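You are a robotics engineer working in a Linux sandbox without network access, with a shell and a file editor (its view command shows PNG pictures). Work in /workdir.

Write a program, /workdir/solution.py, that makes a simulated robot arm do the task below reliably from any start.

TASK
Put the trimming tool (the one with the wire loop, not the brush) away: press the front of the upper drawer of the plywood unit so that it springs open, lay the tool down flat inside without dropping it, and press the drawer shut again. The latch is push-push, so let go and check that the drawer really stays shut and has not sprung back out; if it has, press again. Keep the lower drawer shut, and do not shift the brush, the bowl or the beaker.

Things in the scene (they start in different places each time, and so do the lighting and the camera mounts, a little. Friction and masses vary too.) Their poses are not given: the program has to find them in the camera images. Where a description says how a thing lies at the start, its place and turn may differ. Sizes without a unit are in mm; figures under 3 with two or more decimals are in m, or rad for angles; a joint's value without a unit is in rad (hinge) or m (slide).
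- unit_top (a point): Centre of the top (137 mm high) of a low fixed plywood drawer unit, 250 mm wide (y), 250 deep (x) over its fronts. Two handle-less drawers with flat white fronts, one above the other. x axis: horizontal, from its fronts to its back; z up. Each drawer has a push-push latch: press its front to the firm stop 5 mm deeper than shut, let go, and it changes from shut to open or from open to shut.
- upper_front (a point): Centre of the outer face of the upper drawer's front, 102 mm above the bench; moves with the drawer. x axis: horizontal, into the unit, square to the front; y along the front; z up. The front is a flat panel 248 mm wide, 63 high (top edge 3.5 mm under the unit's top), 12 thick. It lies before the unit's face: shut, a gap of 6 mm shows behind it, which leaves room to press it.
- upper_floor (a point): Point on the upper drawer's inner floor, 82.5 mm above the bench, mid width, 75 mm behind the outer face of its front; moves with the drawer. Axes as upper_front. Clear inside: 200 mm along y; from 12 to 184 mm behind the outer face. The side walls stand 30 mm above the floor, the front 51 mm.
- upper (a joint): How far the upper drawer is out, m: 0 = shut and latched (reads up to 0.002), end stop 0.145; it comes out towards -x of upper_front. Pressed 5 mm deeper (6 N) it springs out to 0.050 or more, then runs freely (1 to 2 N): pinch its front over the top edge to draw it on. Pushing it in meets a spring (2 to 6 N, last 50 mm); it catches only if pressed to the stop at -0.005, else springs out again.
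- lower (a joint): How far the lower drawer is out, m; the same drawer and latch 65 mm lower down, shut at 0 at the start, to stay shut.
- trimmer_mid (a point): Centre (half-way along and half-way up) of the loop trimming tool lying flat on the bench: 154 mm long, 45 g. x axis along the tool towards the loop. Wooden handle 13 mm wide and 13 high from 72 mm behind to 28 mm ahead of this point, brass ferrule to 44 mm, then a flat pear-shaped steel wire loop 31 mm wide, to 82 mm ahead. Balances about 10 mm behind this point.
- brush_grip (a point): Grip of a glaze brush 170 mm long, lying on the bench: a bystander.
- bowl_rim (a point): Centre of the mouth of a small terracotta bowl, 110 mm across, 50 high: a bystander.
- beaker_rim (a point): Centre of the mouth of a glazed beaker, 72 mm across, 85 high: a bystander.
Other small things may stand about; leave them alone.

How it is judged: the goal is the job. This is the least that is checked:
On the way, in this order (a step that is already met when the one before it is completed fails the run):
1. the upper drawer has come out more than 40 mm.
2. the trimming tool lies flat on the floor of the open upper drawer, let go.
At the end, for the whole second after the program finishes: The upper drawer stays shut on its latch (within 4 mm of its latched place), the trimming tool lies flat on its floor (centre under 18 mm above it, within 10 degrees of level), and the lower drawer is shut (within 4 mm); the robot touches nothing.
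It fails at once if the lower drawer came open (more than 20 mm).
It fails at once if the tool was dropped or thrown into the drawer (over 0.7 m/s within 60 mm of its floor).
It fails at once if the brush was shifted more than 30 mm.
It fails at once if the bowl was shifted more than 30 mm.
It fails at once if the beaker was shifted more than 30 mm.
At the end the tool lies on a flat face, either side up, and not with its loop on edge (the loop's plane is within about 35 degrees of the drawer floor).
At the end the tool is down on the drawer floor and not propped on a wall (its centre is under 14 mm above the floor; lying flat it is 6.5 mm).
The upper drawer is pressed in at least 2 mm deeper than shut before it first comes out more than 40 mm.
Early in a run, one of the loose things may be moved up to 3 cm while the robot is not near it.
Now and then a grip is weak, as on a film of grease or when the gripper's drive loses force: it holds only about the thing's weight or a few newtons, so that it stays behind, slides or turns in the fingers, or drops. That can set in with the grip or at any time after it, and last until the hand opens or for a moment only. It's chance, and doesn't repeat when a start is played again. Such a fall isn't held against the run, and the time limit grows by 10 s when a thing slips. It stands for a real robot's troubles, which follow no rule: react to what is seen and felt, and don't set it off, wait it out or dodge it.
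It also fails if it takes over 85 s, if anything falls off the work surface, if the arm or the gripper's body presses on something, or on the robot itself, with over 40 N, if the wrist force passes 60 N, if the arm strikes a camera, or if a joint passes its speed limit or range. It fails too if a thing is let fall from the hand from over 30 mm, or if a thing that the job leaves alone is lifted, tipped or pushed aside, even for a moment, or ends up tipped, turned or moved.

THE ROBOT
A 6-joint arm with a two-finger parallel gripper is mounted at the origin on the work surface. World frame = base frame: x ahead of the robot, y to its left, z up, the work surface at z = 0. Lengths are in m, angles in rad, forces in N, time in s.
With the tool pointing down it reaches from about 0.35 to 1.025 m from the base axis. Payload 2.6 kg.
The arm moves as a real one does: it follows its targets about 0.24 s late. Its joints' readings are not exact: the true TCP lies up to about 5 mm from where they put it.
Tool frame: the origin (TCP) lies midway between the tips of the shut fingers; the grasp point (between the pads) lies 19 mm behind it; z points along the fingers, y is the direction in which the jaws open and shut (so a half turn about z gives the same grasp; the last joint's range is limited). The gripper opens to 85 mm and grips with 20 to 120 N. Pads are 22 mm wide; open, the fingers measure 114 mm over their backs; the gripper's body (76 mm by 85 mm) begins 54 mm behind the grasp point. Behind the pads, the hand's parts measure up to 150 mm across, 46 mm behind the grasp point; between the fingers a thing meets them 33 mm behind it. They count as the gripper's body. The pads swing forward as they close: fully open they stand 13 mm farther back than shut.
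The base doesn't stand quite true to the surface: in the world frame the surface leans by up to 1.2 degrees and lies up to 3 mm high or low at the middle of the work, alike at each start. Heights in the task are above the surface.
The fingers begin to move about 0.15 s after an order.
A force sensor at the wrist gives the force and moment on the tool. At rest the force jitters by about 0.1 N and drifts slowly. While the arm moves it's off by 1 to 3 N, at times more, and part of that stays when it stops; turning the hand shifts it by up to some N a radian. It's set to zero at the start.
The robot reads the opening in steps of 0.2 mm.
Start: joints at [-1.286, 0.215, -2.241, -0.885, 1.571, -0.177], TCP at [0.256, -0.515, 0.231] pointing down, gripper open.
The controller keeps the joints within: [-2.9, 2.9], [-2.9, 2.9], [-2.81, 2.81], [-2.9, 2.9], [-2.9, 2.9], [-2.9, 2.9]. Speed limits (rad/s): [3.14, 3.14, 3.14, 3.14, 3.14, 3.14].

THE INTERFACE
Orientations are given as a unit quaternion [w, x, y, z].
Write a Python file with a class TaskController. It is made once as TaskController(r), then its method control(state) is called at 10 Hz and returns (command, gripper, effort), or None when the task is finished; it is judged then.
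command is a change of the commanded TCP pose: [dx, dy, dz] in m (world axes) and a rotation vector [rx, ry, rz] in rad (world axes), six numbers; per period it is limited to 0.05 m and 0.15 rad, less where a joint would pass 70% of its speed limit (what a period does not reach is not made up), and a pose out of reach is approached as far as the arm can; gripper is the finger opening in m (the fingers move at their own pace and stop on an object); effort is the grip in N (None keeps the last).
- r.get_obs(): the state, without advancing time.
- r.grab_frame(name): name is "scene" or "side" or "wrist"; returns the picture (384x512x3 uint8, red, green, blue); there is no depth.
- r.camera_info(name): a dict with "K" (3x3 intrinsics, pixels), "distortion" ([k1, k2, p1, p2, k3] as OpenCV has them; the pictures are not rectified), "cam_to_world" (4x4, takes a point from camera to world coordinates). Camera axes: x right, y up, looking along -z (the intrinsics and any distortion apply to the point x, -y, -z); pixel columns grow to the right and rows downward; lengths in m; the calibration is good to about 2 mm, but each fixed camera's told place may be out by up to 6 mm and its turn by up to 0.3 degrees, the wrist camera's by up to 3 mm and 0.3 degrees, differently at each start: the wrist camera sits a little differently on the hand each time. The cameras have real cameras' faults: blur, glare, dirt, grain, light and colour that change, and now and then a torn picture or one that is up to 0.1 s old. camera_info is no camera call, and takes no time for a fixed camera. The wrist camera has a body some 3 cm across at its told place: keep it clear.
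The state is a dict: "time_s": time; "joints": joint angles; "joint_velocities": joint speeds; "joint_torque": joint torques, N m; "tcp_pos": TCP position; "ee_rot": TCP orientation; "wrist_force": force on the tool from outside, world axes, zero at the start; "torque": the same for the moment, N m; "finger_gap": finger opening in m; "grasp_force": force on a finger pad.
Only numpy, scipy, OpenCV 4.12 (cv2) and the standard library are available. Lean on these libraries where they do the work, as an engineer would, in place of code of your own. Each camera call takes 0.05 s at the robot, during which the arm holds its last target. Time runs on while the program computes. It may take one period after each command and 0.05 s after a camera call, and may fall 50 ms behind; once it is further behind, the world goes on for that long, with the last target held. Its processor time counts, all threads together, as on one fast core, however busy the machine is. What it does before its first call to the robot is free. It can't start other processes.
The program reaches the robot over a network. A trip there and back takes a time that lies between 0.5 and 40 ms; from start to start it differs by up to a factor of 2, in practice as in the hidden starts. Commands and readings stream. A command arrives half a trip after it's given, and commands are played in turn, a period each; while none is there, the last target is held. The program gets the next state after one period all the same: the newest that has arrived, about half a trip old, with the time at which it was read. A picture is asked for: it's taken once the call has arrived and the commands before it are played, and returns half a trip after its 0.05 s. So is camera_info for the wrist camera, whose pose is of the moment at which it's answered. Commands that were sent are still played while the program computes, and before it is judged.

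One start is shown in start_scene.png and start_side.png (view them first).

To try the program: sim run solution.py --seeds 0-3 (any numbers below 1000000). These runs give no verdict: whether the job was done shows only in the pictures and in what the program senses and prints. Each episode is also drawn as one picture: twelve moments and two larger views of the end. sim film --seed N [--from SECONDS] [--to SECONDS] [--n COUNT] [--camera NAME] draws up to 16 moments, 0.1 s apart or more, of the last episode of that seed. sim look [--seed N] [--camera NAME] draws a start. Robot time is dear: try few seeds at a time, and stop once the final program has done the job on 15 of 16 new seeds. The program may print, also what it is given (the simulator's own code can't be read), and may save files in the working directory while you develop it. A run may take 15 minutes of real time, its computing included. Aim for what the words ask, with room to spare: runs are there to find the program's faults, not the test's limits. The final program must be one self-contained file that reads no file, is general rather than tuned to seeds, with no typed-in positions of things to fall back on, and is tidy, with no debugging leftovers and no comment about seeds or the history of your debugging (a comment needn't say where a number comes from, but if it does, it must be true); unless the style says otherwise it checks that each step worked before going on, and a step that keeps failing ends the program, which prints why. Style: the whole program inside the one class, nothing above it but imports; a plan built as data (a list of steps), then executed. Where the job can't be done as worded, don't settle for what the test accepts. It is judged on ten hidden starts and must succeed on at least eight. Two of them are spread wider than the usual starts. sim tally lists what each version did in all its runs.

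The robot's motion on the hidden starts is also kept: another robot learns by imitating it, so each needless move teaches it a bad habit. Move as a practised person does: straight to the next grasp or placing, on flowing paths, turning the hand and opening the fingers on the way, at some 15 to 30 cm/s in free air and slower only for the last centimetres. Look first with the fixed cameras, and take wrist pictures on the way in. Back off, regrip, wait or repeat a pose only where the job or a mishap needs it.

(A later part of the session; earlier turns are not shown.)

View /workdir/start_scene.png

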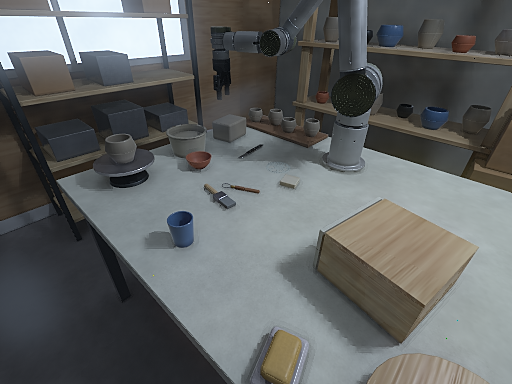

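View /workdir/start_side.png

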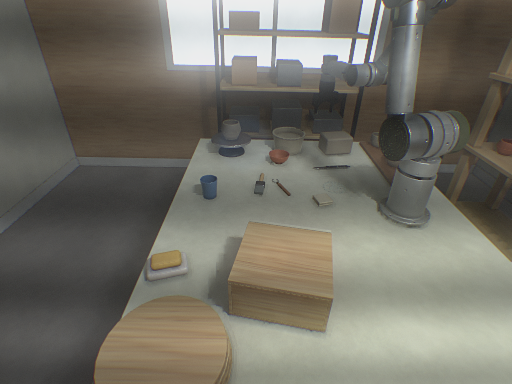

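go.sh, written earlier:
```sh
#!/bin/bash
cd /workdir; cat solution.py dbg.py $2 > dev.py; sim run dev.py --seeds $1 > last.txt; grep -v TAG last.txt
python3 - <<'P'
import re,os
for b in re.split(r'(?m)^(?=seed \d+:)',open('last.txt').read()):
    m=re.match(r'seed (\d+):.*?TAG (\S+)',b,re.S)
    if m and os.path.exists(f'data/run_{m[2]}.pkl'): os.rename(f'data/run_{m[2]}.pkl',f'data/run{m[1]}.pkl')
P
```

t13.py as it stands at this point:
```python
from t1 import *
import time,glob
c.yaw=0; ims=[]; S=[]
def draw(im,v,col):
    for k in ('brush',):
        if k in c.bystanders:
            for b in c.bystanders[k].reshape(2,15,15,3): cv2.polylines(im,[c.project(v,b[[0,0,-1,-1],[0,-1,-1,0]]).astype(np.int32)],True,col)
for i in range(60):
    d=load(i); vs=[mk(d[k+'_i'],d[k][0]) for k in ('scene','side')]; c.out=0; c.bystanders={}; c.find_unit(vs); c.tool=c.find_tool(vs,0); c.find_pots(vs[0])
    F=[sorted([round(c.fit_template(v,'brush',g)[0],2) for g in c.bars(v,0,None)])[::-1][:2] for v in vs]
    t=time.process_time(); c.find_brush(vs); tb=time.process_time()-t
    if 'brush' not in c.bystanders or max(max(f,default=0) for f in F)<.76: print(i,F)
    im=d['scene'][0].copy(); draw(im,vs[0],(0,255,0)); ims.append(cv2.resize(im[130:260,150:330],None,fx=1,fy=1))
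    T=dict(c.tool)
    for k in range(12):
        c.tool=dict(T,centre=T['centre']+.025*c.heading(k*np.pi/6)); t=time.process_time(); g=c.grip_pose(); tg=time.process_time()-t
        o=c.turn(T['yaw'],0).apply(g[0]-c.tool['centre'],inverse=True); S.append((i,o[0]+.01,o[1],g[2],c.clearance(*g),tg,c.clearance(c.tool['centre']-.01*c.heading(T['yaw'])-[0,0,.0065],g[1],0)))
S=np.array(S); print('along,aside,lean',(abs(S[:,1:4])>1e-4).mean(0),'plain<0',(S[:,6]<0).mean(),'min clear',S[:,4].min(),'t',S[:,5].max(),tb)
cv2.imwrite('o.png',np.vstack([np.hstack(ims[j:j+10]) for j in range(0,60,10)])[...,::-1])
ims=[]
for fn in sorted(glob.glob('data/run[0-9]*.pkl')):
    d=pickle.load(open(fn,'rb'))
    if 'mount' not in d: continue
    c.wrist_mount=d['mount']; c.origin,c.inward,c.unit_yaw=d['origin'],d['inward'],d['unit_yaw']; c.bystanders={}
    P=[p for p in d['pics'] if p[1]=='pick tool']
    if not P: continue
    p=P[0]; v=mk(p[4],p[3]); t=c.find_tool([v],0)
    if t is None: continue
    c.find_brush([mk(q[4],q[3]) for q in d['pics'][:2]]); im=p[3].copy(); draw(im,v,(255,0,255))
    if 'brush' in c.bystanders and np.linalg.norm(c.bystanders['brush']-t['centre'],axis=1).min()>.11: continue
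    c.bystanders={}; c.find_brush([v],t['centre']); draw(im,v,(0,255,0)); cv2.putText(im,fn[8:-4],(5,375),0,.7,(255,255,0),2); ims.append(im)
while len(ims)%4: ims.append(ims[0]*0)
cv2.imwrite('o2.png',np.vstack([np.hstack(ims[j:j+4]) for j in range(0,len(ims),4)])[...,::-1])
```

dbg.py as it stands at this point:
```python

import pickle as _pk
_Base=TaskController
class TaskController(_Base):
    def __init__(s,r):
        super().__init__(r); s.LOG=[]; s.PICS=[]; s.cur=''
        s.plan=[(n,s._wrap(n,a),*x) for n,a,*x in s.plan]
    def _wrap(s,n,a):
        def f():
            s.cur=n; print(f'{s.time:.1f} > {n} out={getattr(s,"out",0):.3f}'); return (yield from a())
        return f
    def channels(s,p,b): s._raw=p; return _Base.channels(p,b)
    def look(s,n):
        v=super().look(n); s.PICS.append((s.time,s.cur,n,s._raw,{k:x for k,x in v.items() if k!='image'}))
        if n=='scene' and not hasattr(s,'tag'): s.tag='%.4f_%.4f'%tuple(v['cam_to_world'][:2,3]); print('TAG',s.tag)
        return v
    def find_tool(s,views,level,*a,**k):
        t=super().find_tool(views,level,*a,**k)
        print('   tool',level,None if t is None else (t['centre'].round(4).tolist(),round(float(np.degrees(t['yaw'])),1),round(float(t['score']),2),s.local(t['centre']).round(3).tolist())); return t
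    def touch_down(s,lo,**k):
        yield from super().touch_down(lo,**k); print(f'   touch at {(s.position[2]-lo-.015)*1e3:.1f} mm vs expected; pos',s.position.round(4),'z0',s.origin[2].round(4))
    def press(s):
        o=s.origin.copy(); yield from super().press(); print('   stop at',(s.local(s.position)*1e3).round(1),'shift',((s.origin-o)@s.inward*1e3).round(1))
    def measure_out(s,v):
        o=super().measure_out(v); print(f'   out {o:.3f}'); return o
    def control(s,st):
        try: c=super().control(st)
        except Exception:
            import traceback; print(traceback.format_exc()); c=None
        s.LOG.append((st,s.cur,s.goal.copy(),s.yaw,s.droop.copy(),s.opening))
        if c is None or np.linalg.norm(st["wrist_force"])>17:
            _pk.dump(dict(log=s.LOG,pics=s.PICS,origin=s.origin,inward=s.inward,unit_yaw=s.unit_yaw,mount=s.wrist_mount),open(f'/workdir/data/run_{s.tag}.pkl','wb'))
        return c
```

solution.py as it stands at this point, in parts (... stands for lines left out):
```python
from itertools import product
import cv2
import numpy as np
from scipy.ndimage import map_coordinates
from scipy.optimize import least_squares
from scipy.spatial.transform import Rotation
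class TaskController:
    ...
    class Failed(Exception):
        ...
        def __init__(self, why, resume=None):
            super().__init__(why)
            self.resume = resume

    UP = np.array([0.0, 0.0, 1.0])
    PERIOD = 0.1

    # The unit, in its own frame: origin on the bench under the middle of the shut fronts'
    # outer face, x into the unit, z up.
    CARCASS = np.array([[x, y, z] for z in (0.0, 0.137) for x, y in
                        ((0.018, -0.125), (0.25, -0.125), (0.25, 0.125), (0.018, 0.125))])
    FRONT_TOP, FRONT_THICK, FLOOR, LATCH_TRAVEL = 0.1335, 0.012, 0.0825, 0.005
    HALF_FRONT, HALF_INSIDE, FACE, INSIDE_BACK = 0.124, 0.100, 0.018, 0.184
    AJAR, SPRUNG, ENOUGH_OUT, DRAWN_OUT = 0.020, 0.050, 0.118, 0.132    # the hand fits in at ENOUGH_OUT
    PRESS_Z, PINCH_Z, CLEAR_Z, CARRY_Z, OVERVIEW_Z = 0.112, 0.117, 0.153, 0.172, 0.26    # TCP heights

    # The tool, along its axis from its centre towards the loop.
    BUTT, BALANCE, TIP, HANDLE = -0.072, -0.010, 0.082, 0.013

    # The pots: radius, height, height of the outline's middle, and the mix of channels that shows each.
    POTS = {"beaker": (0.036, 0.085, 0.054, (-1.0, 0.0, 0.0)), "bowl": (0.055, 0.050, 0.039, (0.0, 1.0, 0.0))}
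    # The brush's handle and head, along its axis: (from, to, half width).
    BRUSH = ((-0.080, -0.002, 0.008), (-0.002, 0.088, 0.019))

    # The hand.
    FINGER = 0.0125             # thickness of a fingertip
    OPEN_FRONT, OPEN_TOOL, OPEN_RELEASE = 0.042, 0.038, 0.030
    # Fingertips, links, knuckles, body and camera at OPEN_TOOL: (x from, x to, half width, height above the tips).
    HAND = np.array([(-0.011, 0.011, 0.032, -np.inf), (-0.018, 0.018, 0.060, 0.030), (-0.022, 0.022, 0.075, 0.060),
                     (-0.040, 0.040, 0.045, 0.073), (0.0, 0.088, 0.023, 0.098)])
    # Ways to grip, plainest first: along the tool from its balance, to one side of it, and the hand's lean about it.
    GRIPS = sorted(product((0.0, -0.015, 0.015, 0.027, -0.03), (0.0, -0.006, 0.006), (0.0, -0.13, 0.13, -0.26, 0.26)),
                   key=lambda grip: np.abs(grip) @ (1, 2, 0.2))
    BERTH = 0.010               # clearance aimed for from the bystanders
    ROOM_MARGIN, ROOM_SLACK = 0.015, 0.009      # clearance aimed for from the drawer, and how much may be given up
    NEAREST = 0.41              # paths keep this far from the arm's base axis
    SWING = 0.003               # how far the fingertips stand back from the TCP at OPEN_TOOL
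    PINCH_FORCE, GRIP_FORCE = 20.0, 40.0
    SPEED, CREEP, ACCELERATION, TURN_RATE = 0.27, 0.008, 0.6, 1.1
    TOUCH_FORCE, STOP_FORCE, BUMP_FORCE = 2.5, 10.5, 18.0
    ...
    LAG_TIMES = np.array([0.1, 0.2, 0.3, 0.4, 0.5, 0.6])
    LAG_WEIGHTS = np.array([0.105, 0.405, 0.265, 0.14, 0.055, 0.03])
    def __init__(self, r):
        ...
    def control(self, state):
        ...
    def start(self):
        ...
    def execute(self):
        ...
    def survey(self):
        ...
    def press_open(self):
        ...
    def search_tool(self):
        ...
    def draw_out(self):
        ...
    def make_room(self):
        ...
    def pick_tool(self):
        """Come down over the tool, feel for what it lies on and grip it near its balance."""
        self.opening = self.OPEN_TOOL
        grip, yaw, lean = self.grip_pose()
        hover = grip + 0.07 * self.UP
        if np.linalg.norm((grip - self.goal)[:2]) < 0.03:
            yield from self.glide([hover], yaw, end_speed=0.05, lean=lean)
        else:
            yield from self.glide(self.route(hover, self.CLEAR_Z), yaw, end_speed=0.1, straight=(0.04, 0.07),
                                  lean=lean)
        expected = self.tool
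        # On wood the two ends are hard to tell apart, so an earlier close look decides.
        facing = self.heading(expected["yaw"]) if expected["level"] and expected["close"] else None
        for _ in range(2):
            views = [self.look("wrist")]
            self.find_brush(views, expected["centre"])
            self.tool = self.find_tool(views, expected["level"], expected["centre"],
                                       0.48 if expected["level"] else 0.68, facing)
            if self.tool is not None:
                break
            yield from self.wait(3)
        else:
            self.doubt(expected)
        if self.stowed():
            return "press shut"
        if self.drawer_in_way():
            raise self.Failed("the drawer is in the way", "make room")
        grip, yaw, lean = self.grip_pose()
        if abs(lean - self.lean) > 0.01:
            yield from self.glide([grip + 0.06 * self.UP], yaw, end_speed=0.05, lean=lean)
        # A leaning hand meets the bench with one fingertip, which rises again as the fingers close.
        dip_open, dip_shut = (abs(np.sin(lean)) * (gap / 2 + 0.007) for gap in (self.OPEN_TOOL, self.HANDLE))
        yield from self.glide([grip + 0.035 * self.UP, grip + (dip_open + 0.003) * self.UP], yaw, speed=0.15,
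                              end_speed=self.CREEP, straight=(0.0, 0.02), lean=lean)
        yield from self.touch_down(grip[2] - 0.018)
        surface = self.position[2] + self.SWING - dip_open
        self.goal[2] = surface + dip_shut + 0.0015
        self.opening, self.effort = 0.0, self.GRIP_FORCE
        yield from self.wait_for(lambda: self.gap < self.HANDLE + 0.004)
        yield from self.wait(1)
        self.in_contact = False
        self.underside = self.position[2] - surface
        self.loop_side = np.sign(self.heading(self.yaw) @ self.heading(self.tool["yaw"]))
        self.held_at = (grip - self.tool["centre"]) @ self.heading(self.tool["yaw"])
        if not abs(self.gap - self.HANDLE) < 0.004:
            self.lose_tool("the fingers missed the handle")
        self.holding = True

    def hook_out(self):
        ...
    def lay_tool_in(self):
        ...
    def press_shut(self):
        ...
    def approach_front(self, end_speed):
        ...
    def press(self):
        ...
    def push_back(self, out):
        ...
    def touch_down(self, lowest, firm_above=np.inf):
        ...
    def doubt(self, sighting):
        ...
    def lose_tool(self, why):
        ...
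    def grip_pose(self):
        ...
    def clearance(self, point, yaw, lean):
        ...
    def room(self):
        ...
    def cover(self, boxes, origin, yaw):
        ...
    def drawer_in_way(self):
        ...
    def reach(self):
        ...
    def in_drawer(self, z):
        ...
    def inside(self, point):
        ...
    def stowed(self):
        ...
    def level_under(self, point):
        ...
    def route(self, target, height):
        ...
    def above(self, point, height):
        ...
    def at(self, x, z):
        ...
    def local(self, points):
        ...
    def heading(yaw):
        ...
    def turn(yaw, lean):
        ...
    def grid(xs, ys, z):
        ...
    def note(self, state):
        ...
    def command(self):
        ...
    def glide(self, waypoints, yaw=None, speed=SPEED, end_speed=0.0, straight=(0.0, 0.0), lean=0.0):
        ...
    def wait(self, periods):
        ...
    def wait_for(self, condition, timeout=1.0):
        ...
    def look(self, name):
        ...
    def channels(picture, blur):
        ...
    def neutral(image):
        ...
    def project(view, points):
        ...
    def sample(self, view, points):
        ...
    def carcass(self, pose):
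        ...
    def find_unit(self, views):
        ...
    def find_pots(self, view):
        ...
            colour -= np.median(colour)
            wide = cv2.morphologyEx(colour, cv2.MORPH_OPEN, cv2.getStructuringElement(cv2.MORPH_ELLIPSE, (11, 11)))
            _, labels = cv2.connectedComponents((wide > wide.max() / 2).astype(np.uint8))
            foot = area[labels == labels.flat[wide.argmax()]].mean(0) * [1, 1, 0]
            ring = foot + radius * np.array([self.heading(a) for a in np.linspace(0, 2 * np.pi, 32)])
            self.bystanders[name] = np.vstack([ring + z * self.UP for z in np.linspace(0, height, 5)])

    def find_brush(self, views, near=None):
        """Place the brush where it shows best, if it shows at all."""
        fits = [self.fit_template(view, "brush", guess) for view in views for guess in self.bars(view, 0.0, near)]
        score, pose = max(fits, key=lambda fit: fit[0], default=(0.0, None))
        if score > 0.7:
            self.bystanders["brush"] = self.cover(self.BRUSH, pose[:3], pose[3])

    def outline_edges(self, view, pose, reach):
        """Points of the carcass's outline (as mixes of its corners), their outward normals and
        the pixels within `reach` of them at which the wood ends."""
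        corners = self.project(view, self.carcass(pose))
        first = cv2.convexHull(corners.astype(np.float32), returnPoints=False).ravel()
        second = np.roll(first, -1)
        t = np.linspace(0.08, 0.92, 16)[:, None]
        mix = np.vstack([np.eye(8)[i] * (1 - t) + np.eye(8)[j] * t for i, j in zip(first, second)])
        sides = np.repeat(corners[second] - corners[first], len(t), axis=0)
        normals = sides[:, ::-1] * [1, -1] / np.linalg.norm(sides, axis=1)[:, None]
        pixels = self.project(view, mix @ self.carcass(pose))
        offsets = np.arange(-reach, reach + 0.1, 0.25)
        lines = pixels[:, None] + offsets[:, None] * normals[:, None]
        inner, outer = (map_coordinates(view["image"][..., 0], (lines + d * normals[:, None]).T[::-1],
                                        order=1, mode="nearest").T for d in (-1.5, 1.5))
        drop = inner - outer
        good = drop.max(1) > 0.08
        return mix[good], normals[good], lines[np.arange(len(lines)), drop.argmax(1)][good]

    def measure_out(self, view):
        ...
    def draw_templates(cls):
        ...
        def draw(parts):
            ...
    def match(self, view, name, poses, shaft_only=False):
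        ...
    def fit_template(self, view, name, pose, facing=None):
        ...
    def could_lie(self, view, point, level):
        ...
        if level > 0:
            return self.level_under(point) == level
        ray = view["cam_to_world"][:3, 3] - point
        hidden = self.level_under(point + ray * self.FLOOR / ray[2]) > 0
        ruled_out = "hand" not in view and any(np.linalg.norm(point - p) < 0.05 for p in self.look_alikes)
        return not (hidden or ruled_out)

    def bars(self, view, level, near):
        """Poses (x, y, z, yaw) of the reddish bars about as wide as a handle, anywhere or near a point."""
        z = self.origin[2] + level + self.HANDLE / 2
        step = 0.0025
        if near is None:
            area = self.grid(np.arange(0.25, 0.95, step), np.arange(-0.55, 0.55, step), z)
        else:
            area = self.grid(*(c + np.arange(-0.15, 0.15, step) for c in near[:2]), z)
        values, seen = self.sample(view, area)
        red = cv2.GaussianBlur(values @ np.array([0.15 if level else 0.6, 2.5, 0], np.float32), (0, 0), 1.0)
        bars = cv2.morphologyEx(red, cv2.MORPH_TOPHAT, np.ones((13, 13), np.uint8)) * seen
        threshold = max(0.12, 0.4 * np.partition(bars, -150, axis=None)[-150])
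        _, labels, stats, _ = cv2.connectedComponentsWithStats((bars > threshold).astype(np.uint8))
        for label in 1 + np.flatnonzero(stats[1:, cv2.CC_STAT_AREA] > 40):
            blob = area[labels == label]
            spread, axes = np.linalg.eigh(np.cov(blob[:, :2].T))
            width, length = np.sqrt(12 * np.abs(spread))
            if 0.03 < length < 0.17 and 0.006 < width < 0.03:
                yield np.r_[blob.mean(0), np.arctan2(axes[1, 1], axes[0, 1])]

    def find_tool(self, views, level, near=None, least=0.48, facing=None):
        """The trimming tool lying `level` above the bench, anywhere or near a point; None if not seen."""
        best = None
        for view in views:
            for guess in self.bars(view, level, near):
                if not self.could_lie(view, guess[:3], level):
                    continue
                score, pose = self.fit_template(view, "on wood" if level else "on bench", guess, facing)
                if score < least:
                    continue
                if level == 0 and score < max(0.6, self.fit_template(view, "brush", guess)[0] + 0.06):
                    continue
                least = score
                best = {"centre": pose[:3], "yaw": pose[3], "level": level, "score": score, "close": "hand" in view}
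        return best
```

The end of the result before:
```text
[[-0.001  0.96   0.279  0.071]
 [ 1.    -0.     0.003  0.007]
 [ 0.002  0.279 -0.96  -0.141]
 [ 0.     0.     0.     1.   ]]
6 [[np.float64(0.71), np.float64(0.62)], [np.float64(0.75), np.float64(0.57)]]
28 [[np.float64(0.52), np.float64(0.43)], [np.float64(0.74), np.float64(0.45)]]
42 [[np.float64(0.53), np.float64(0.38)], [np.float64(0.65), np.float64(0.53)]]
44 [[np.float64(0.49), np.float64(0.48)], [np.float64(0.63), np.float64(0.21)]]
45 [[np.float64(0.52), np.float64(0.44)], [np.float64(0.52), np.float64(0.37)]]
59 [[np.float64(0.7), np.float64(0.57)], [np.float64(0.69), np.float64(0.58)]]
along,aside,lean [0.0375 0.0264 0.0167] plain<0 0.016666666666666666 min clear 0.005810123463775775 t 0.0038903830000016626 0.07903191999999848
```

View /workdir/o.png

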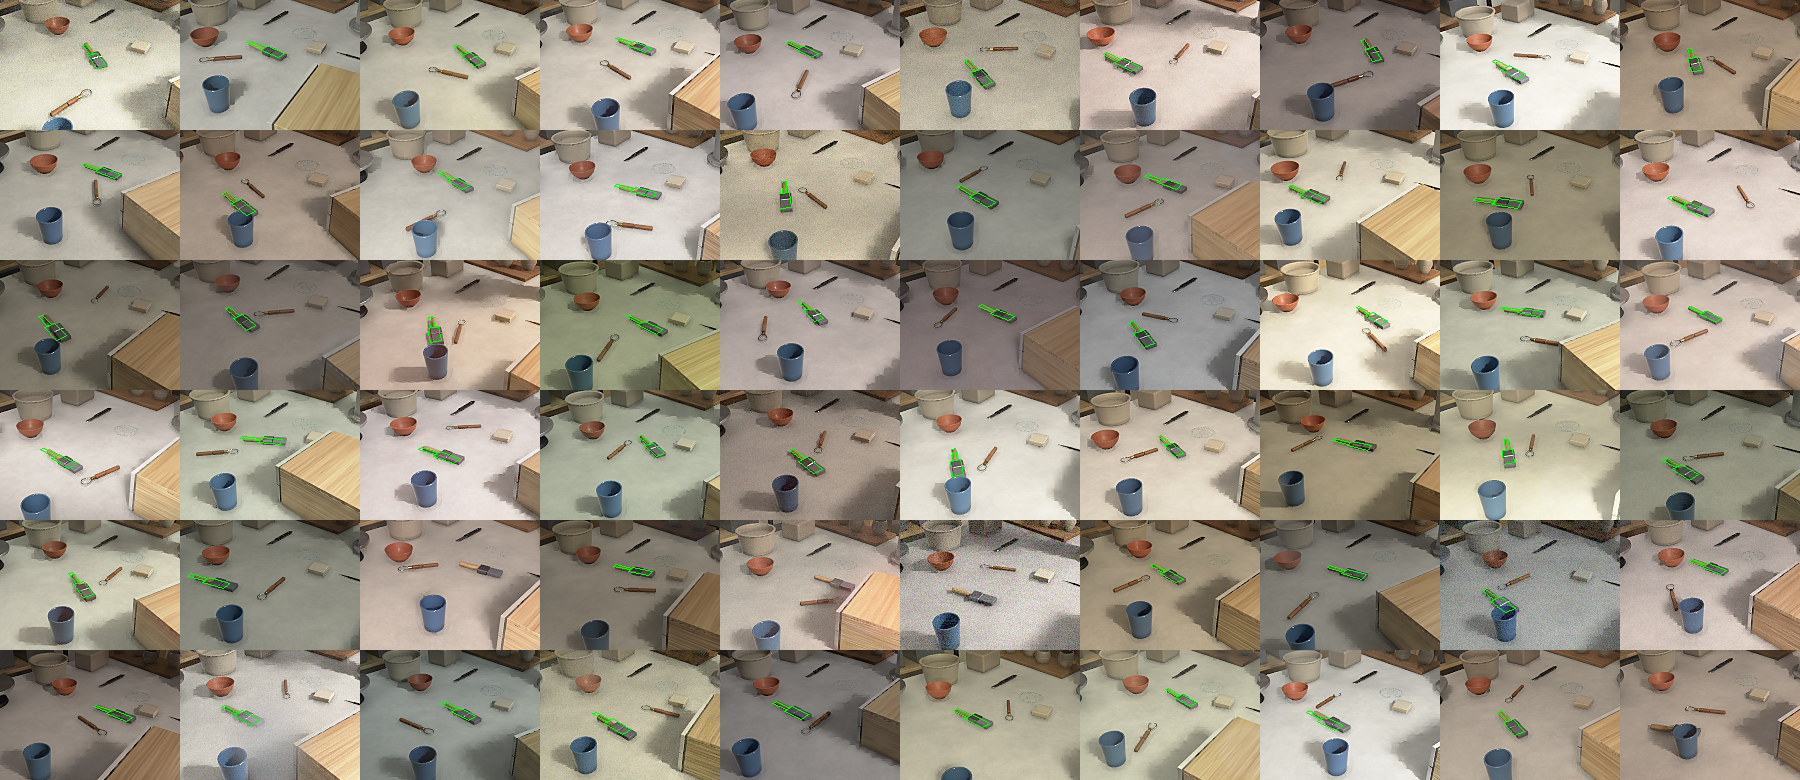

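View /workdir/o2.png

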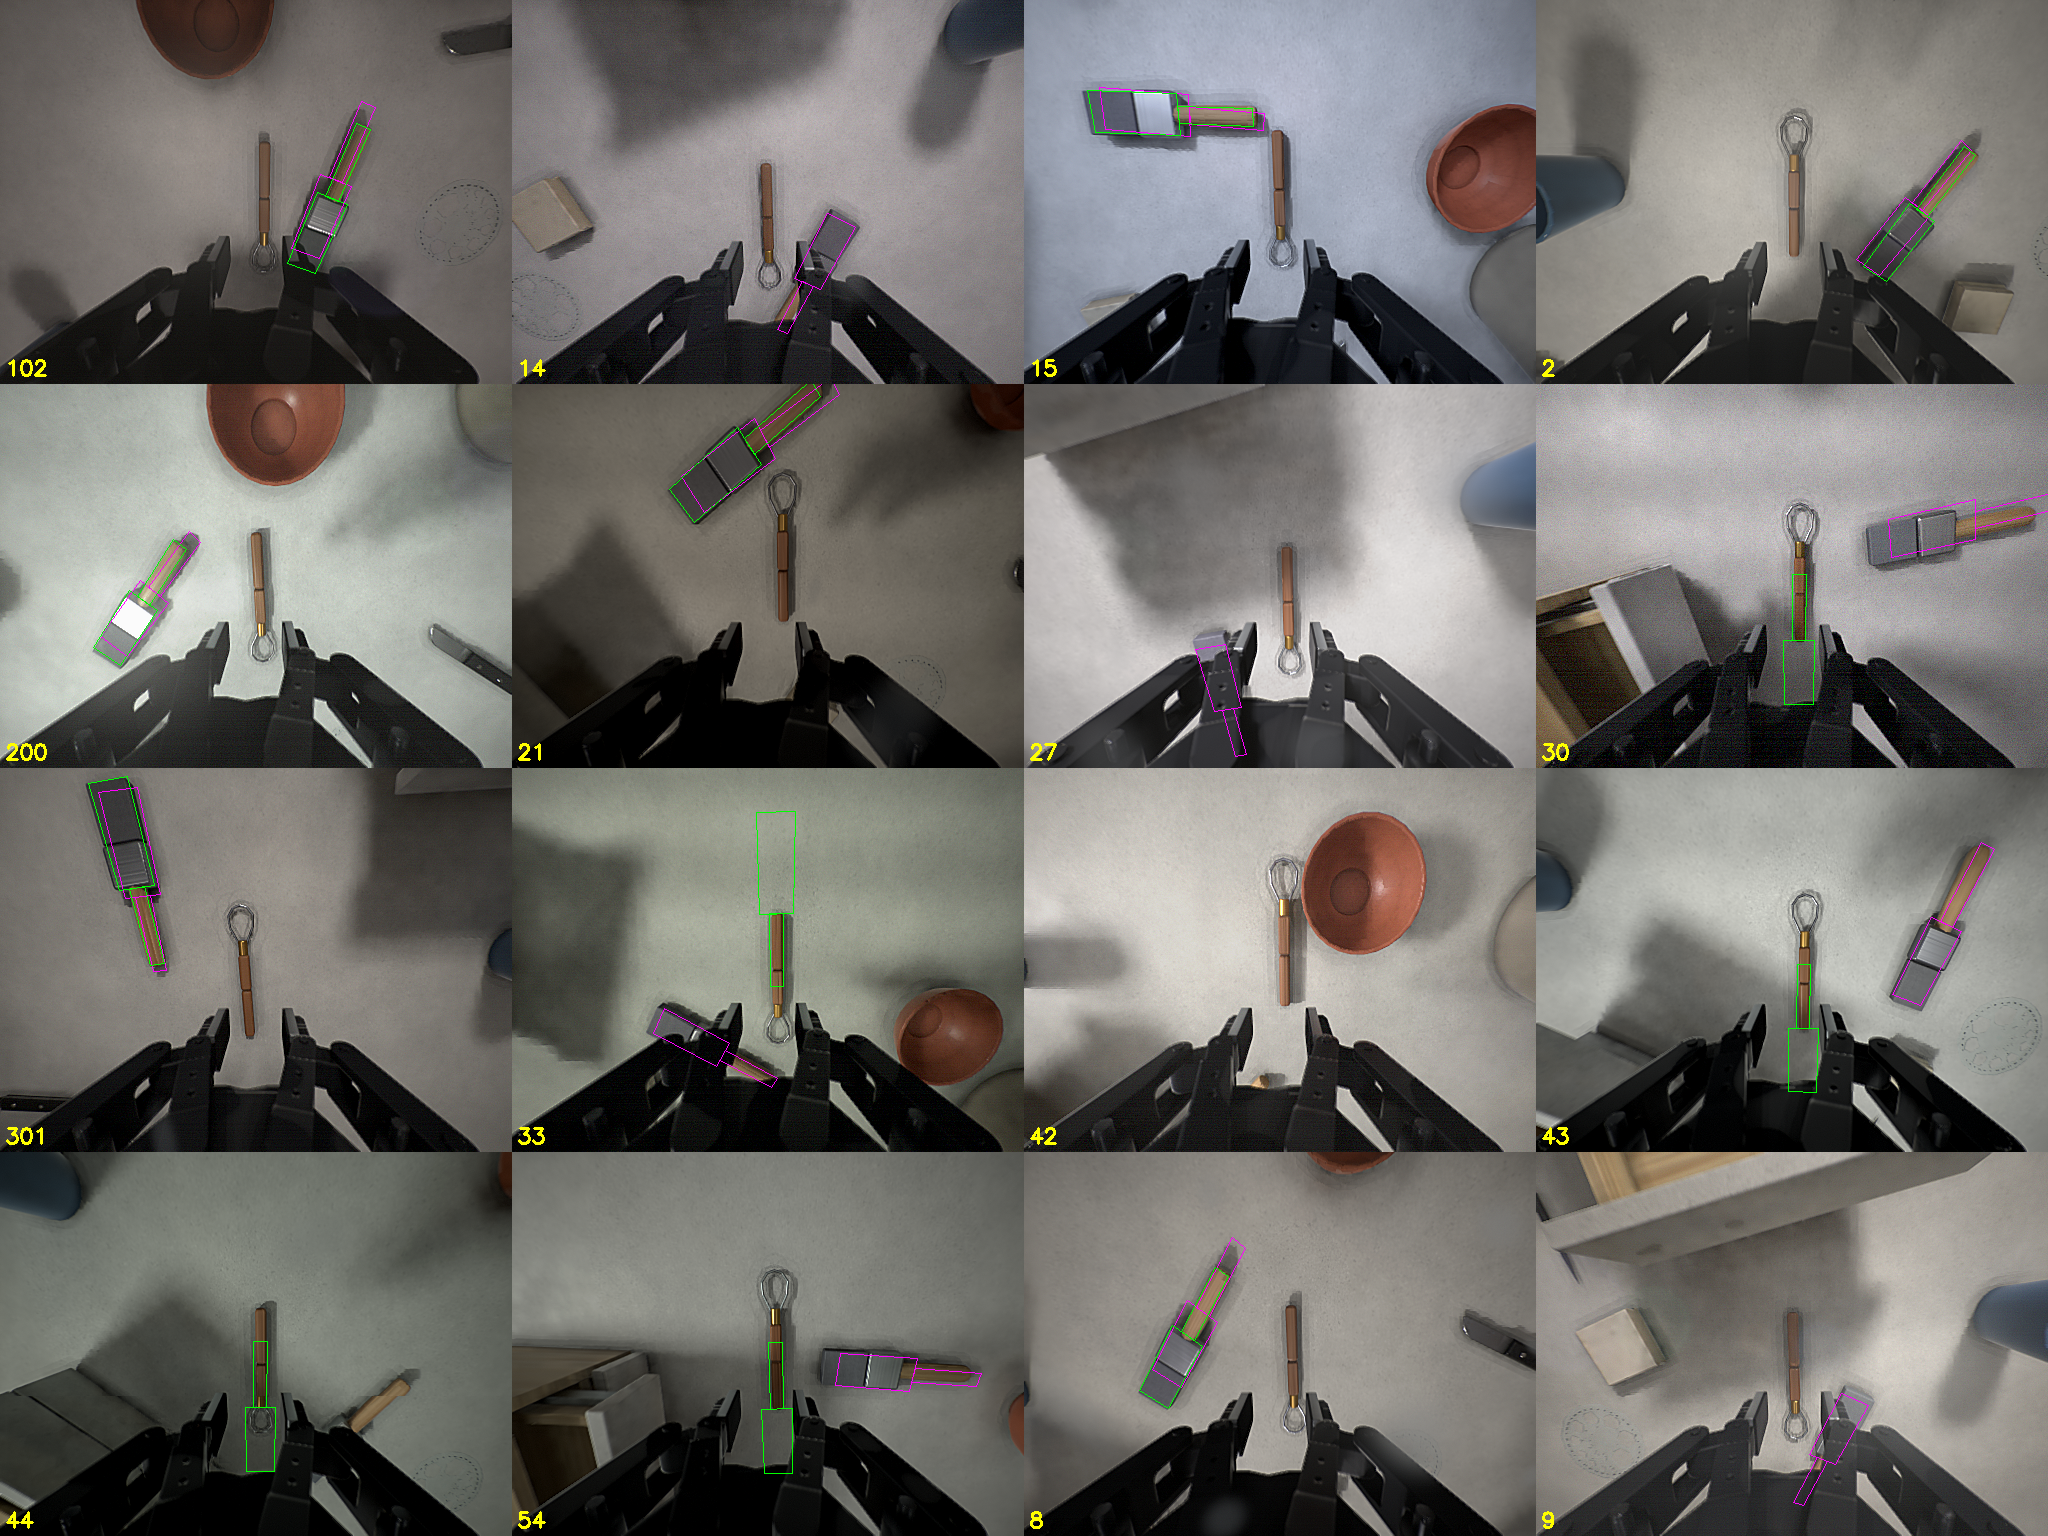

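```bash
cd /workdir && python3 - <<'P'
s=open('solution.py').read()
def rep(a,b):
    global s
    assert s.count(a)==1,a
    s=s.replace(a,b)
def between(a,b,new):
    global s
    i=s.index(a); j=s.index(b,i); s=s[:i]+new+s[j:]
between("    def find_brush(","    def outline_edges",'''    def find_brush(self, views):
        """Place the brush where it shows best, if it shows at all."""
        fits = [self.fit_template(view, "brush", guess) for view in views
                for guess in self.bars(view, self.BRUSH_TOP)
                if self.tool is None or np.linalg.norm((guess[:3] - self.tool["centre"])[:2]) > 0.04]
        score, pose = max(fits, key=lambda fit: fit[0], default=(0.0, None))
        if score > 0.62:
            self.bystanders["brush"] = self.cover(self.BRUSH, pose[:3], pose[3])

''')
rep("    BRUSH = ((-0.080, -0.002, 0.008), (-0.002, 0.088, 0.019))\n","    BRUSH, BRUSH_TOP = ((-0.080, -0.002, 0.008), (-0.002, 0.088, 0.019)), 0.013\n")
rep('''            self.find_brush(views, expected["centre"])
''','')
rep('''        if self.stowed():
            return "press shut"
        if self.drawer_in_way():''','''        if self.stowed():
            return "press shut"
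        brush = self.bystanders.get("brush")
        if brush is None or np.linalg.norm(brush - self.tool["centre"], axis=1).min() < 0.08:
            self.find_brush(views)
        if self.drawer_in_way():''')
rep('''    def bars(self, view, level, near):''','''    def bars(self, view, height, near=None):''')
rep('''        z = self.origin[2] + level + self.HANDLE / 2
        step''','''        z = self.origin[2] + height
        step''')
rep('''        red = cv2.GaussianBlur(values @ np.array([0.15 if level else 0.6, 2.5, 0], np.float32), (0, 0), 1.0)
''','''        warmth = 0.15 if height > self.FLOOR else 0.6       # it says little against wood
        red = cv2.GaussianBlur(values @ np.float32([warmth, 2.5, 0]), (0, 0), 1.0)
''')
rep("self.bars(view, level, near):","self.bars(view, level + self.HANDLE / 2, near):")
open('solution.py','w').write(s)
t=open('t13.py').read()
t=t.replace("c.bars(v,0,None)","c.bars(v,.013)").replace("c.find_brush([v],t['centre'])","c.tool=t; c.find_brush([v])").replace("    c.find_brush([mk(q[4],q[3]) for q in d['pics'][:2]]);","    vv=[mk(q[4],q[3]) for q in d['pics'][:2]]; c.tool=c.find_tool(vv,0); c.find_brush(vv);")
open('t13.py','w').write(t)
P
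awk 'length>120' solution.py; python3 t13.py
```

View /workdir/o2.png

View /workdir/o.png

```text
6 [[np.float64(0.71), np.float64(0.63)], [np.float64(0.75), np.float64(0.57)]]
28 [[np.float64(0.52), np.float64(0.43)], [np.float64(0.75), np.float64(0.45)]]
42 [[np.float64(0.54), np.float64(0.38)], [np.float64(0.65), np.float64(0.53)]]
44 [[np.float64(0.49), np.float64(0.48)], [np.float64(0.63), np.float64(0.23)]]
45 [[np.float64(0.52), np.float64(0.44)], [np.float64(0.52), np.float64(0.37)]]
59 [[np.float64(0.7), np.float64(0.57)], [np.float64(0.68), np.float64(0.59)]]
along,aside,lean [0.0417 0.0292 0.0181] plain<0 0.019444444444444445 min clear 0.0052887116387908585 t 0.00378426300000001 0.061594714999998246
```

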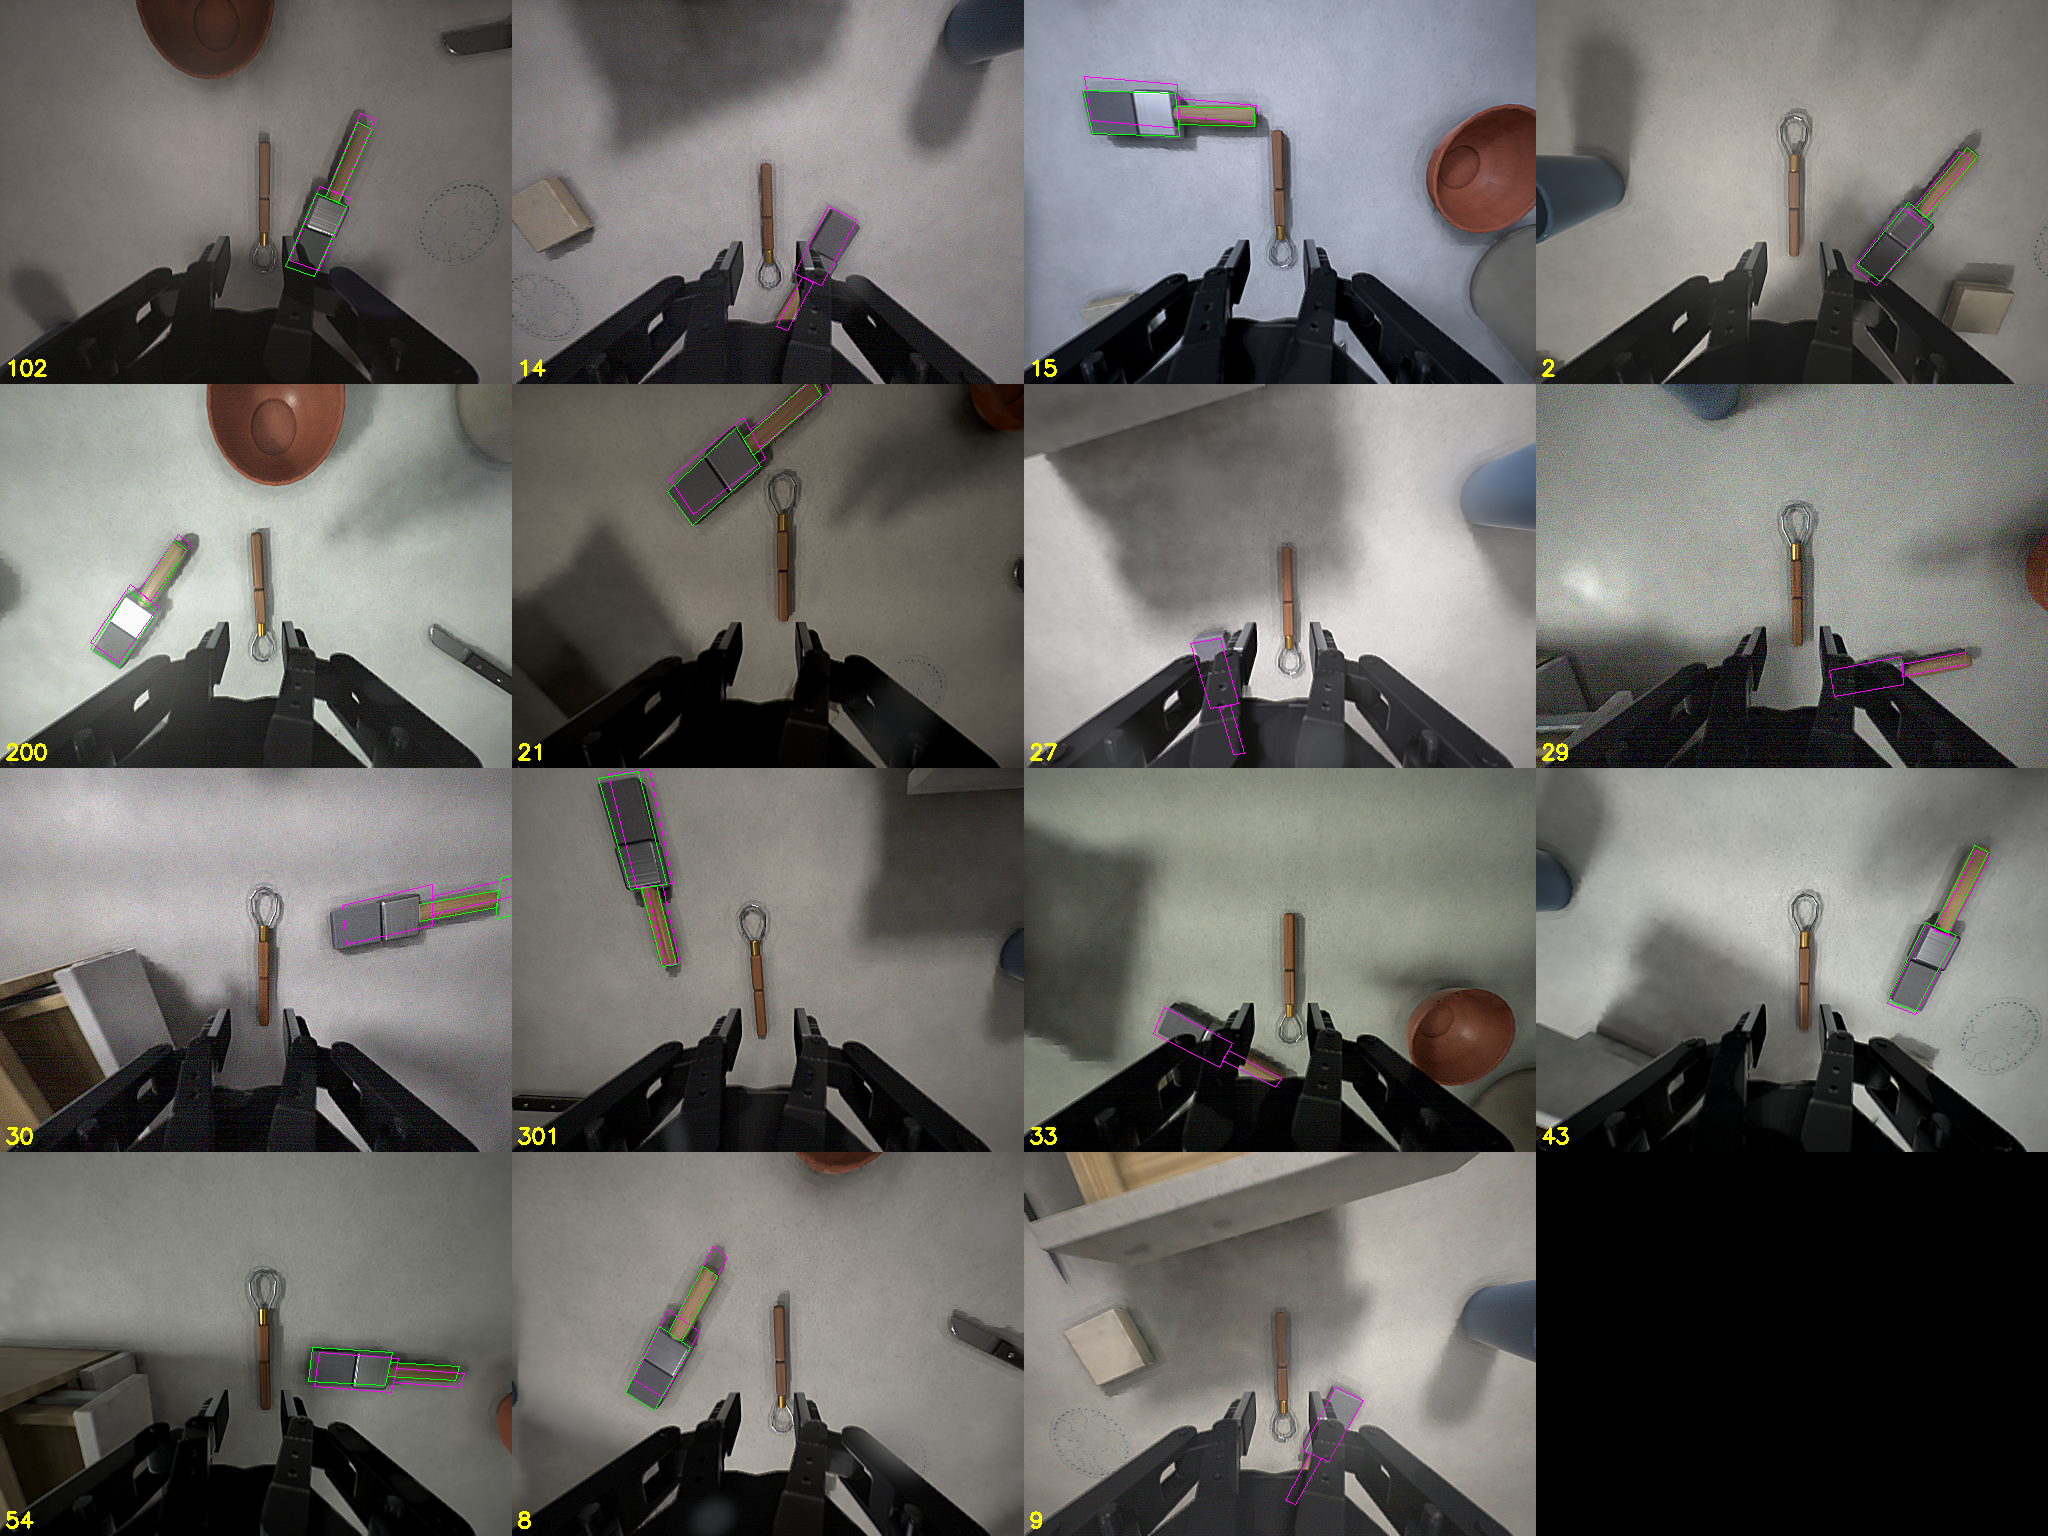

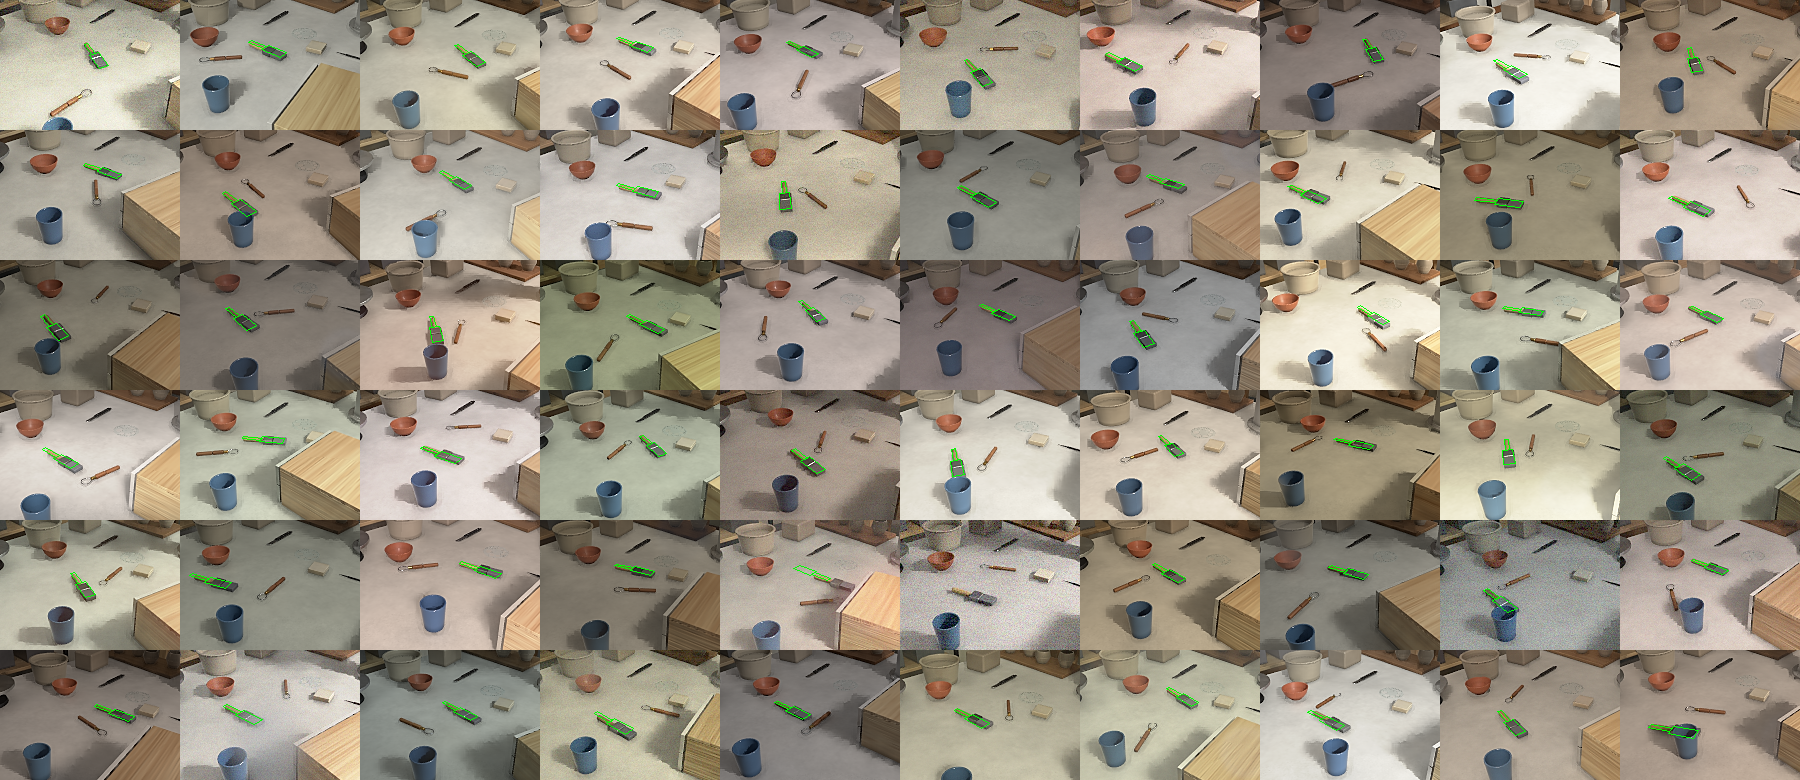

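```bash
cd /workdir && python3 - <<'P'
s=open('solution.py').read()
def rep(a,b):
    global s
    assert s.count(a)==1,a
    s=s.replace(a,b)
rep('''        """Place the brush where it shows best, if it shows at all."""
        fits = [self.fit_template(view, "brush", guess) for view in views
''','''        """Place the brush where it shows best, if it shows at all; it keeps its direction once known."""
        known = self.bystanders.get("brush")
        facing = None if known is None else known[-1] - known[0]
        fits = [self.fit_template(view, "brush", guess, facing) for view in views
''')
rep("if score > 0.62:","if score > 0.66:")
rep("(0.0, 0.088, 0.023, 0.098)","(0.0, 0.088, 0.023, 0.120)")
open('solution.py','w').write(s)
d=open('dbg.py').read()
d=d.replace("    def touch_down(s,lo,**k):\n","    def touch_down(s,lo,**k):\n        if not s.holding and s.tool: g=s.grip_pose(); print('   grip',(s.turn(s.tool['yaw'],0).apply(g[0]-s.tool['centre'],inverse=True)*1e3).round(),g[2],'clear',round(s.clearance(*g),3),list(s.bystanders))\n")
open('dbg.py','w').write(d)
P
./go.sh 507,413,42,102; sim tally | tail -2
```

```text
seed 507: ran (22.58 s, 0.39 s of it while the program computed)
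  peaks (forces smoothed over 0.04 s; joint_speed as a share of its limit): {'wrist_N': 17.24, 'joint_speed': 0.47}
  printed:
    0.0 > survey out=0.000
       tool 0.0 ([0.5284, -0.1457, 0.0059], 233.8, 0.88, [-0.247, 0.071, 0.007])
    0.5 > press open out=0.000
       stop at [ -7.5  -0.2 110.3] shift -5.9
       out 0.051
       tool 0.0 ([0.5331, -0.161, 0.0059], 234.1, 0.85, [-0.256, 0.066, 0.007])
    6.2 > draw out out=0.051
    8.5 > pick tool out=0.132
       tool 0.0 ([0.5304, -0.1654, 0.0059], 234.2, 0.93, [-0.26, 0.069, 0.007])
       grip [17.  0. -6.] 0.0 clear 0.011 ['beaker', 'bowl', 'brush']
       touch at -0.8 mm vs expected; pos [ 0.5206 -0.1793 -0.0044] z0 -0.0006
    12.8 > lay tool in out=0.132
       touch at 4.2 mm vs expected; pos [0.5853 0.0461 0.0853] z0 -0.0006
       tool 0.0825 ([0.6011, 0.0452, 0.0884], 179.6, 0.83, [-0.049, -0.001, 0.089])
    16.8 > press shut out=0.132
       stop at [ -7.4   2.1 110.7] shift 0.0
       out 0.000
    Done after 21.3 s: the tool is in the drawer and the drawer stays shut.
seed 413: ran (26.82 s, 0.34 s of it while the program computed)
  peaks (forces smoothed over 0.04 s; joint_speed as a share of its limit): {'wrist_N': 35.62, 'joint_speed': 0.21}
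  printed:
    0.0 > survey out=0.000
       tool 0.0 ([0.6767, -0.1239, 0.0036], 138.6, 0.76, [-0.288, -0.258, 0.006])
    0.5 > press open out=0.000
       stop at [ -7.5   0.5 110.7] shift 1.2
       out 0.048
       tool 0.0 None
    6.6 > draw out out=0.048
    8.8 > pick tool out=0.132
       tool 0.0 ([0.6906, -0.1017, 0.0036], 141.0, 0.92, [-0.264, -0.266, 0.006])
       grip [-40.   6.  -6.] 0.26 clear -0.005 ['beaker', 'bowl', 'brush']
       touch at 9.6 mm vs expected; pos [ 0.7188 -0.1306  0.0037] z0 -0.0029
    12.8 > lay tool in out=0.132
    13.4 s, lay tool in: the tool has slipped from the fingers
    13.4 > find tool out=0.132
       tool 0.0 ([0.6911, -0.103, 0.0036], 135.6, 0.89, [-0.266, -0.267, 0.006])
       tool 0.0825 None
       tool 0.137 None
    13.9 > pick tool out=0.132
       tool 0.0 ([0.6914, -0.1033, 0.0036], 135.5, 0.88, [-0.266, -0.267, 0.006])
       grip [-40.   6.  -6.] 0.26 clear 0.001 ['beaker', 'bowl', 'brush']
       touch at 9.5 mm vs expected; pos [ 0.7164 -0.1361  0.0036] z0 -0.0029
    16.4 > lay tool in out=0.132
       touch at -0.4 mm vs expected; pos [0.5192 0.1586 0.0822] z0 -0.0029
       tool 0.0825 ([0.4802, 0.1698, 0.0861], 165.3, 0.81, [-0.049, 0.002, 0.089])
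    21.0 > press shut out=0.132
       stop at [ -7.4  -0.3 111. ] shift 0.0
       out 0.000
    Done after 25.5 s: the tool is in the drawer and the drawer stays shut.
seed 42: ran (24.22 s, 0.23 s of it while the program computed)
  peaks (forces smoothed over 0.04 s; joint_speed as a share of its limit): {'wrist_N': 19.55, 'joint_speed': 0.21}
  printed:
    0.0 > survey out=0.000
       tool 0.0 ([0.5614, -0.305, 0.0059], 330.2, 0.77, [-0.462, 0.037, 0.006])
    0.5 > press open out=0.000
       stop at [-7.5e+00  1.0e-01  1.1e+02] shift -2.3
       out 0.048
       tool 0.0 ([0.5711, -0.3253, 0.0059], 329.5, 0.77, [-0.481, 0.03, 0.006])
    6.4 > draw out out=0.048
    8.7 > pick tool out=0.132
       tool 0.0 ([0.5696, -0.3217, 0.0059], 329.8, 0.88, [-0.478, 0.031, 0.006])
       grip [-40.  -0.  -6.] 0.0 clear 0.017 ['beaker', 'bowl', 'brush']
       touch at -0.4 mm vs expected; pos [ 0.5356 -0.3001 -0.004 ] z0 -0.0006
    13.0 > lay tool in out=0.132
       touch at -2.3 mm vs expected; pos [0.5146 0.103  0.0784] z0 -0.0006
       tool 0.0825 ([0.5535, 0.0975, 0.0884], 5.5, 0.86, [-0.059, 0.003, 0.089])
    18.4 > press shut out=0.132
       stop at [ -7.4   2.1 110.9] shift 0.0
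       out 0.001
    Done after 22.9 s: the tool is in the drawer and the drawer stays shut.
seed 102: ran (24.58 s, 0.39 s of it while the program computed)
  peaks (forces smoothed over 0.04 s; joint_speed as a share of its limit): {'wrist_N': 20.23, 'joint_speed': 0.3}
  printed:
    0.0 > survey out=0.000
       tool 0.0 ([0.5147, -0.2059, 0.0062], 87.9, 0.89, [-0.295, -0.097, 0.006])
    0.6 > press open out=0.000
       stop at [ -7.5   0.6 109.9] shift -1.2
       out 0.049
       tool 0.0 ([0.492, -0.2098, 0.0062], 88.4, 0.89, [-0.301, -0.075, 0.006])
    6.2 > draw out out=0.049
    8.6 > pick tool out=0.132
       tool 0.0 ([0.4872, -0.2173, 0.0062], 88.4, 0.89, [-0.309, -0.071, 0.006])
       grip [-10.   0.  -6.] 0.0 clear 0.015 ['beaker', 'bowl', 'brush']
       touch at -1.3 mm vs expected; pos [ 0.4868 -0.2275 -0.0046] z0 -0.0003
    13.4 > lay tool in out=0.132
       touch at -3.2 mm vs expected; pos [0.4565 0.0459 0.078 ] z0 -0.0003
       tool 0.0825 ([0.4473, 0.0393, 0.0887], 173.2, 0.8, [-0.058, -0.001, 0.089])
    18.9 > press shut out=0.132
       stop at [ -7.5   3.  110. ] shift 0.0
       out 0.000
    Done after 23.3 s: the tool is in the drawer and the drawer stays shut.
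seed 42 drawn, picture: /workdir/pics/film_165_42.png
seed 102 drawn, picture: /workdir/pics/film_165_102.png
seed 413 drawn, picture: /workdir/pics/film_165_413.png
seed 507 drawn, picture: /workdir/pics/film_165_507.png
4 run
version 24, dev.py: 4 runs, on seeds 42,102,413,507; peak wrist force 36 N, highest fall 3 mm, largest shift of a thing to be left alone 0 mm
The program as it stands hasn't run.
```

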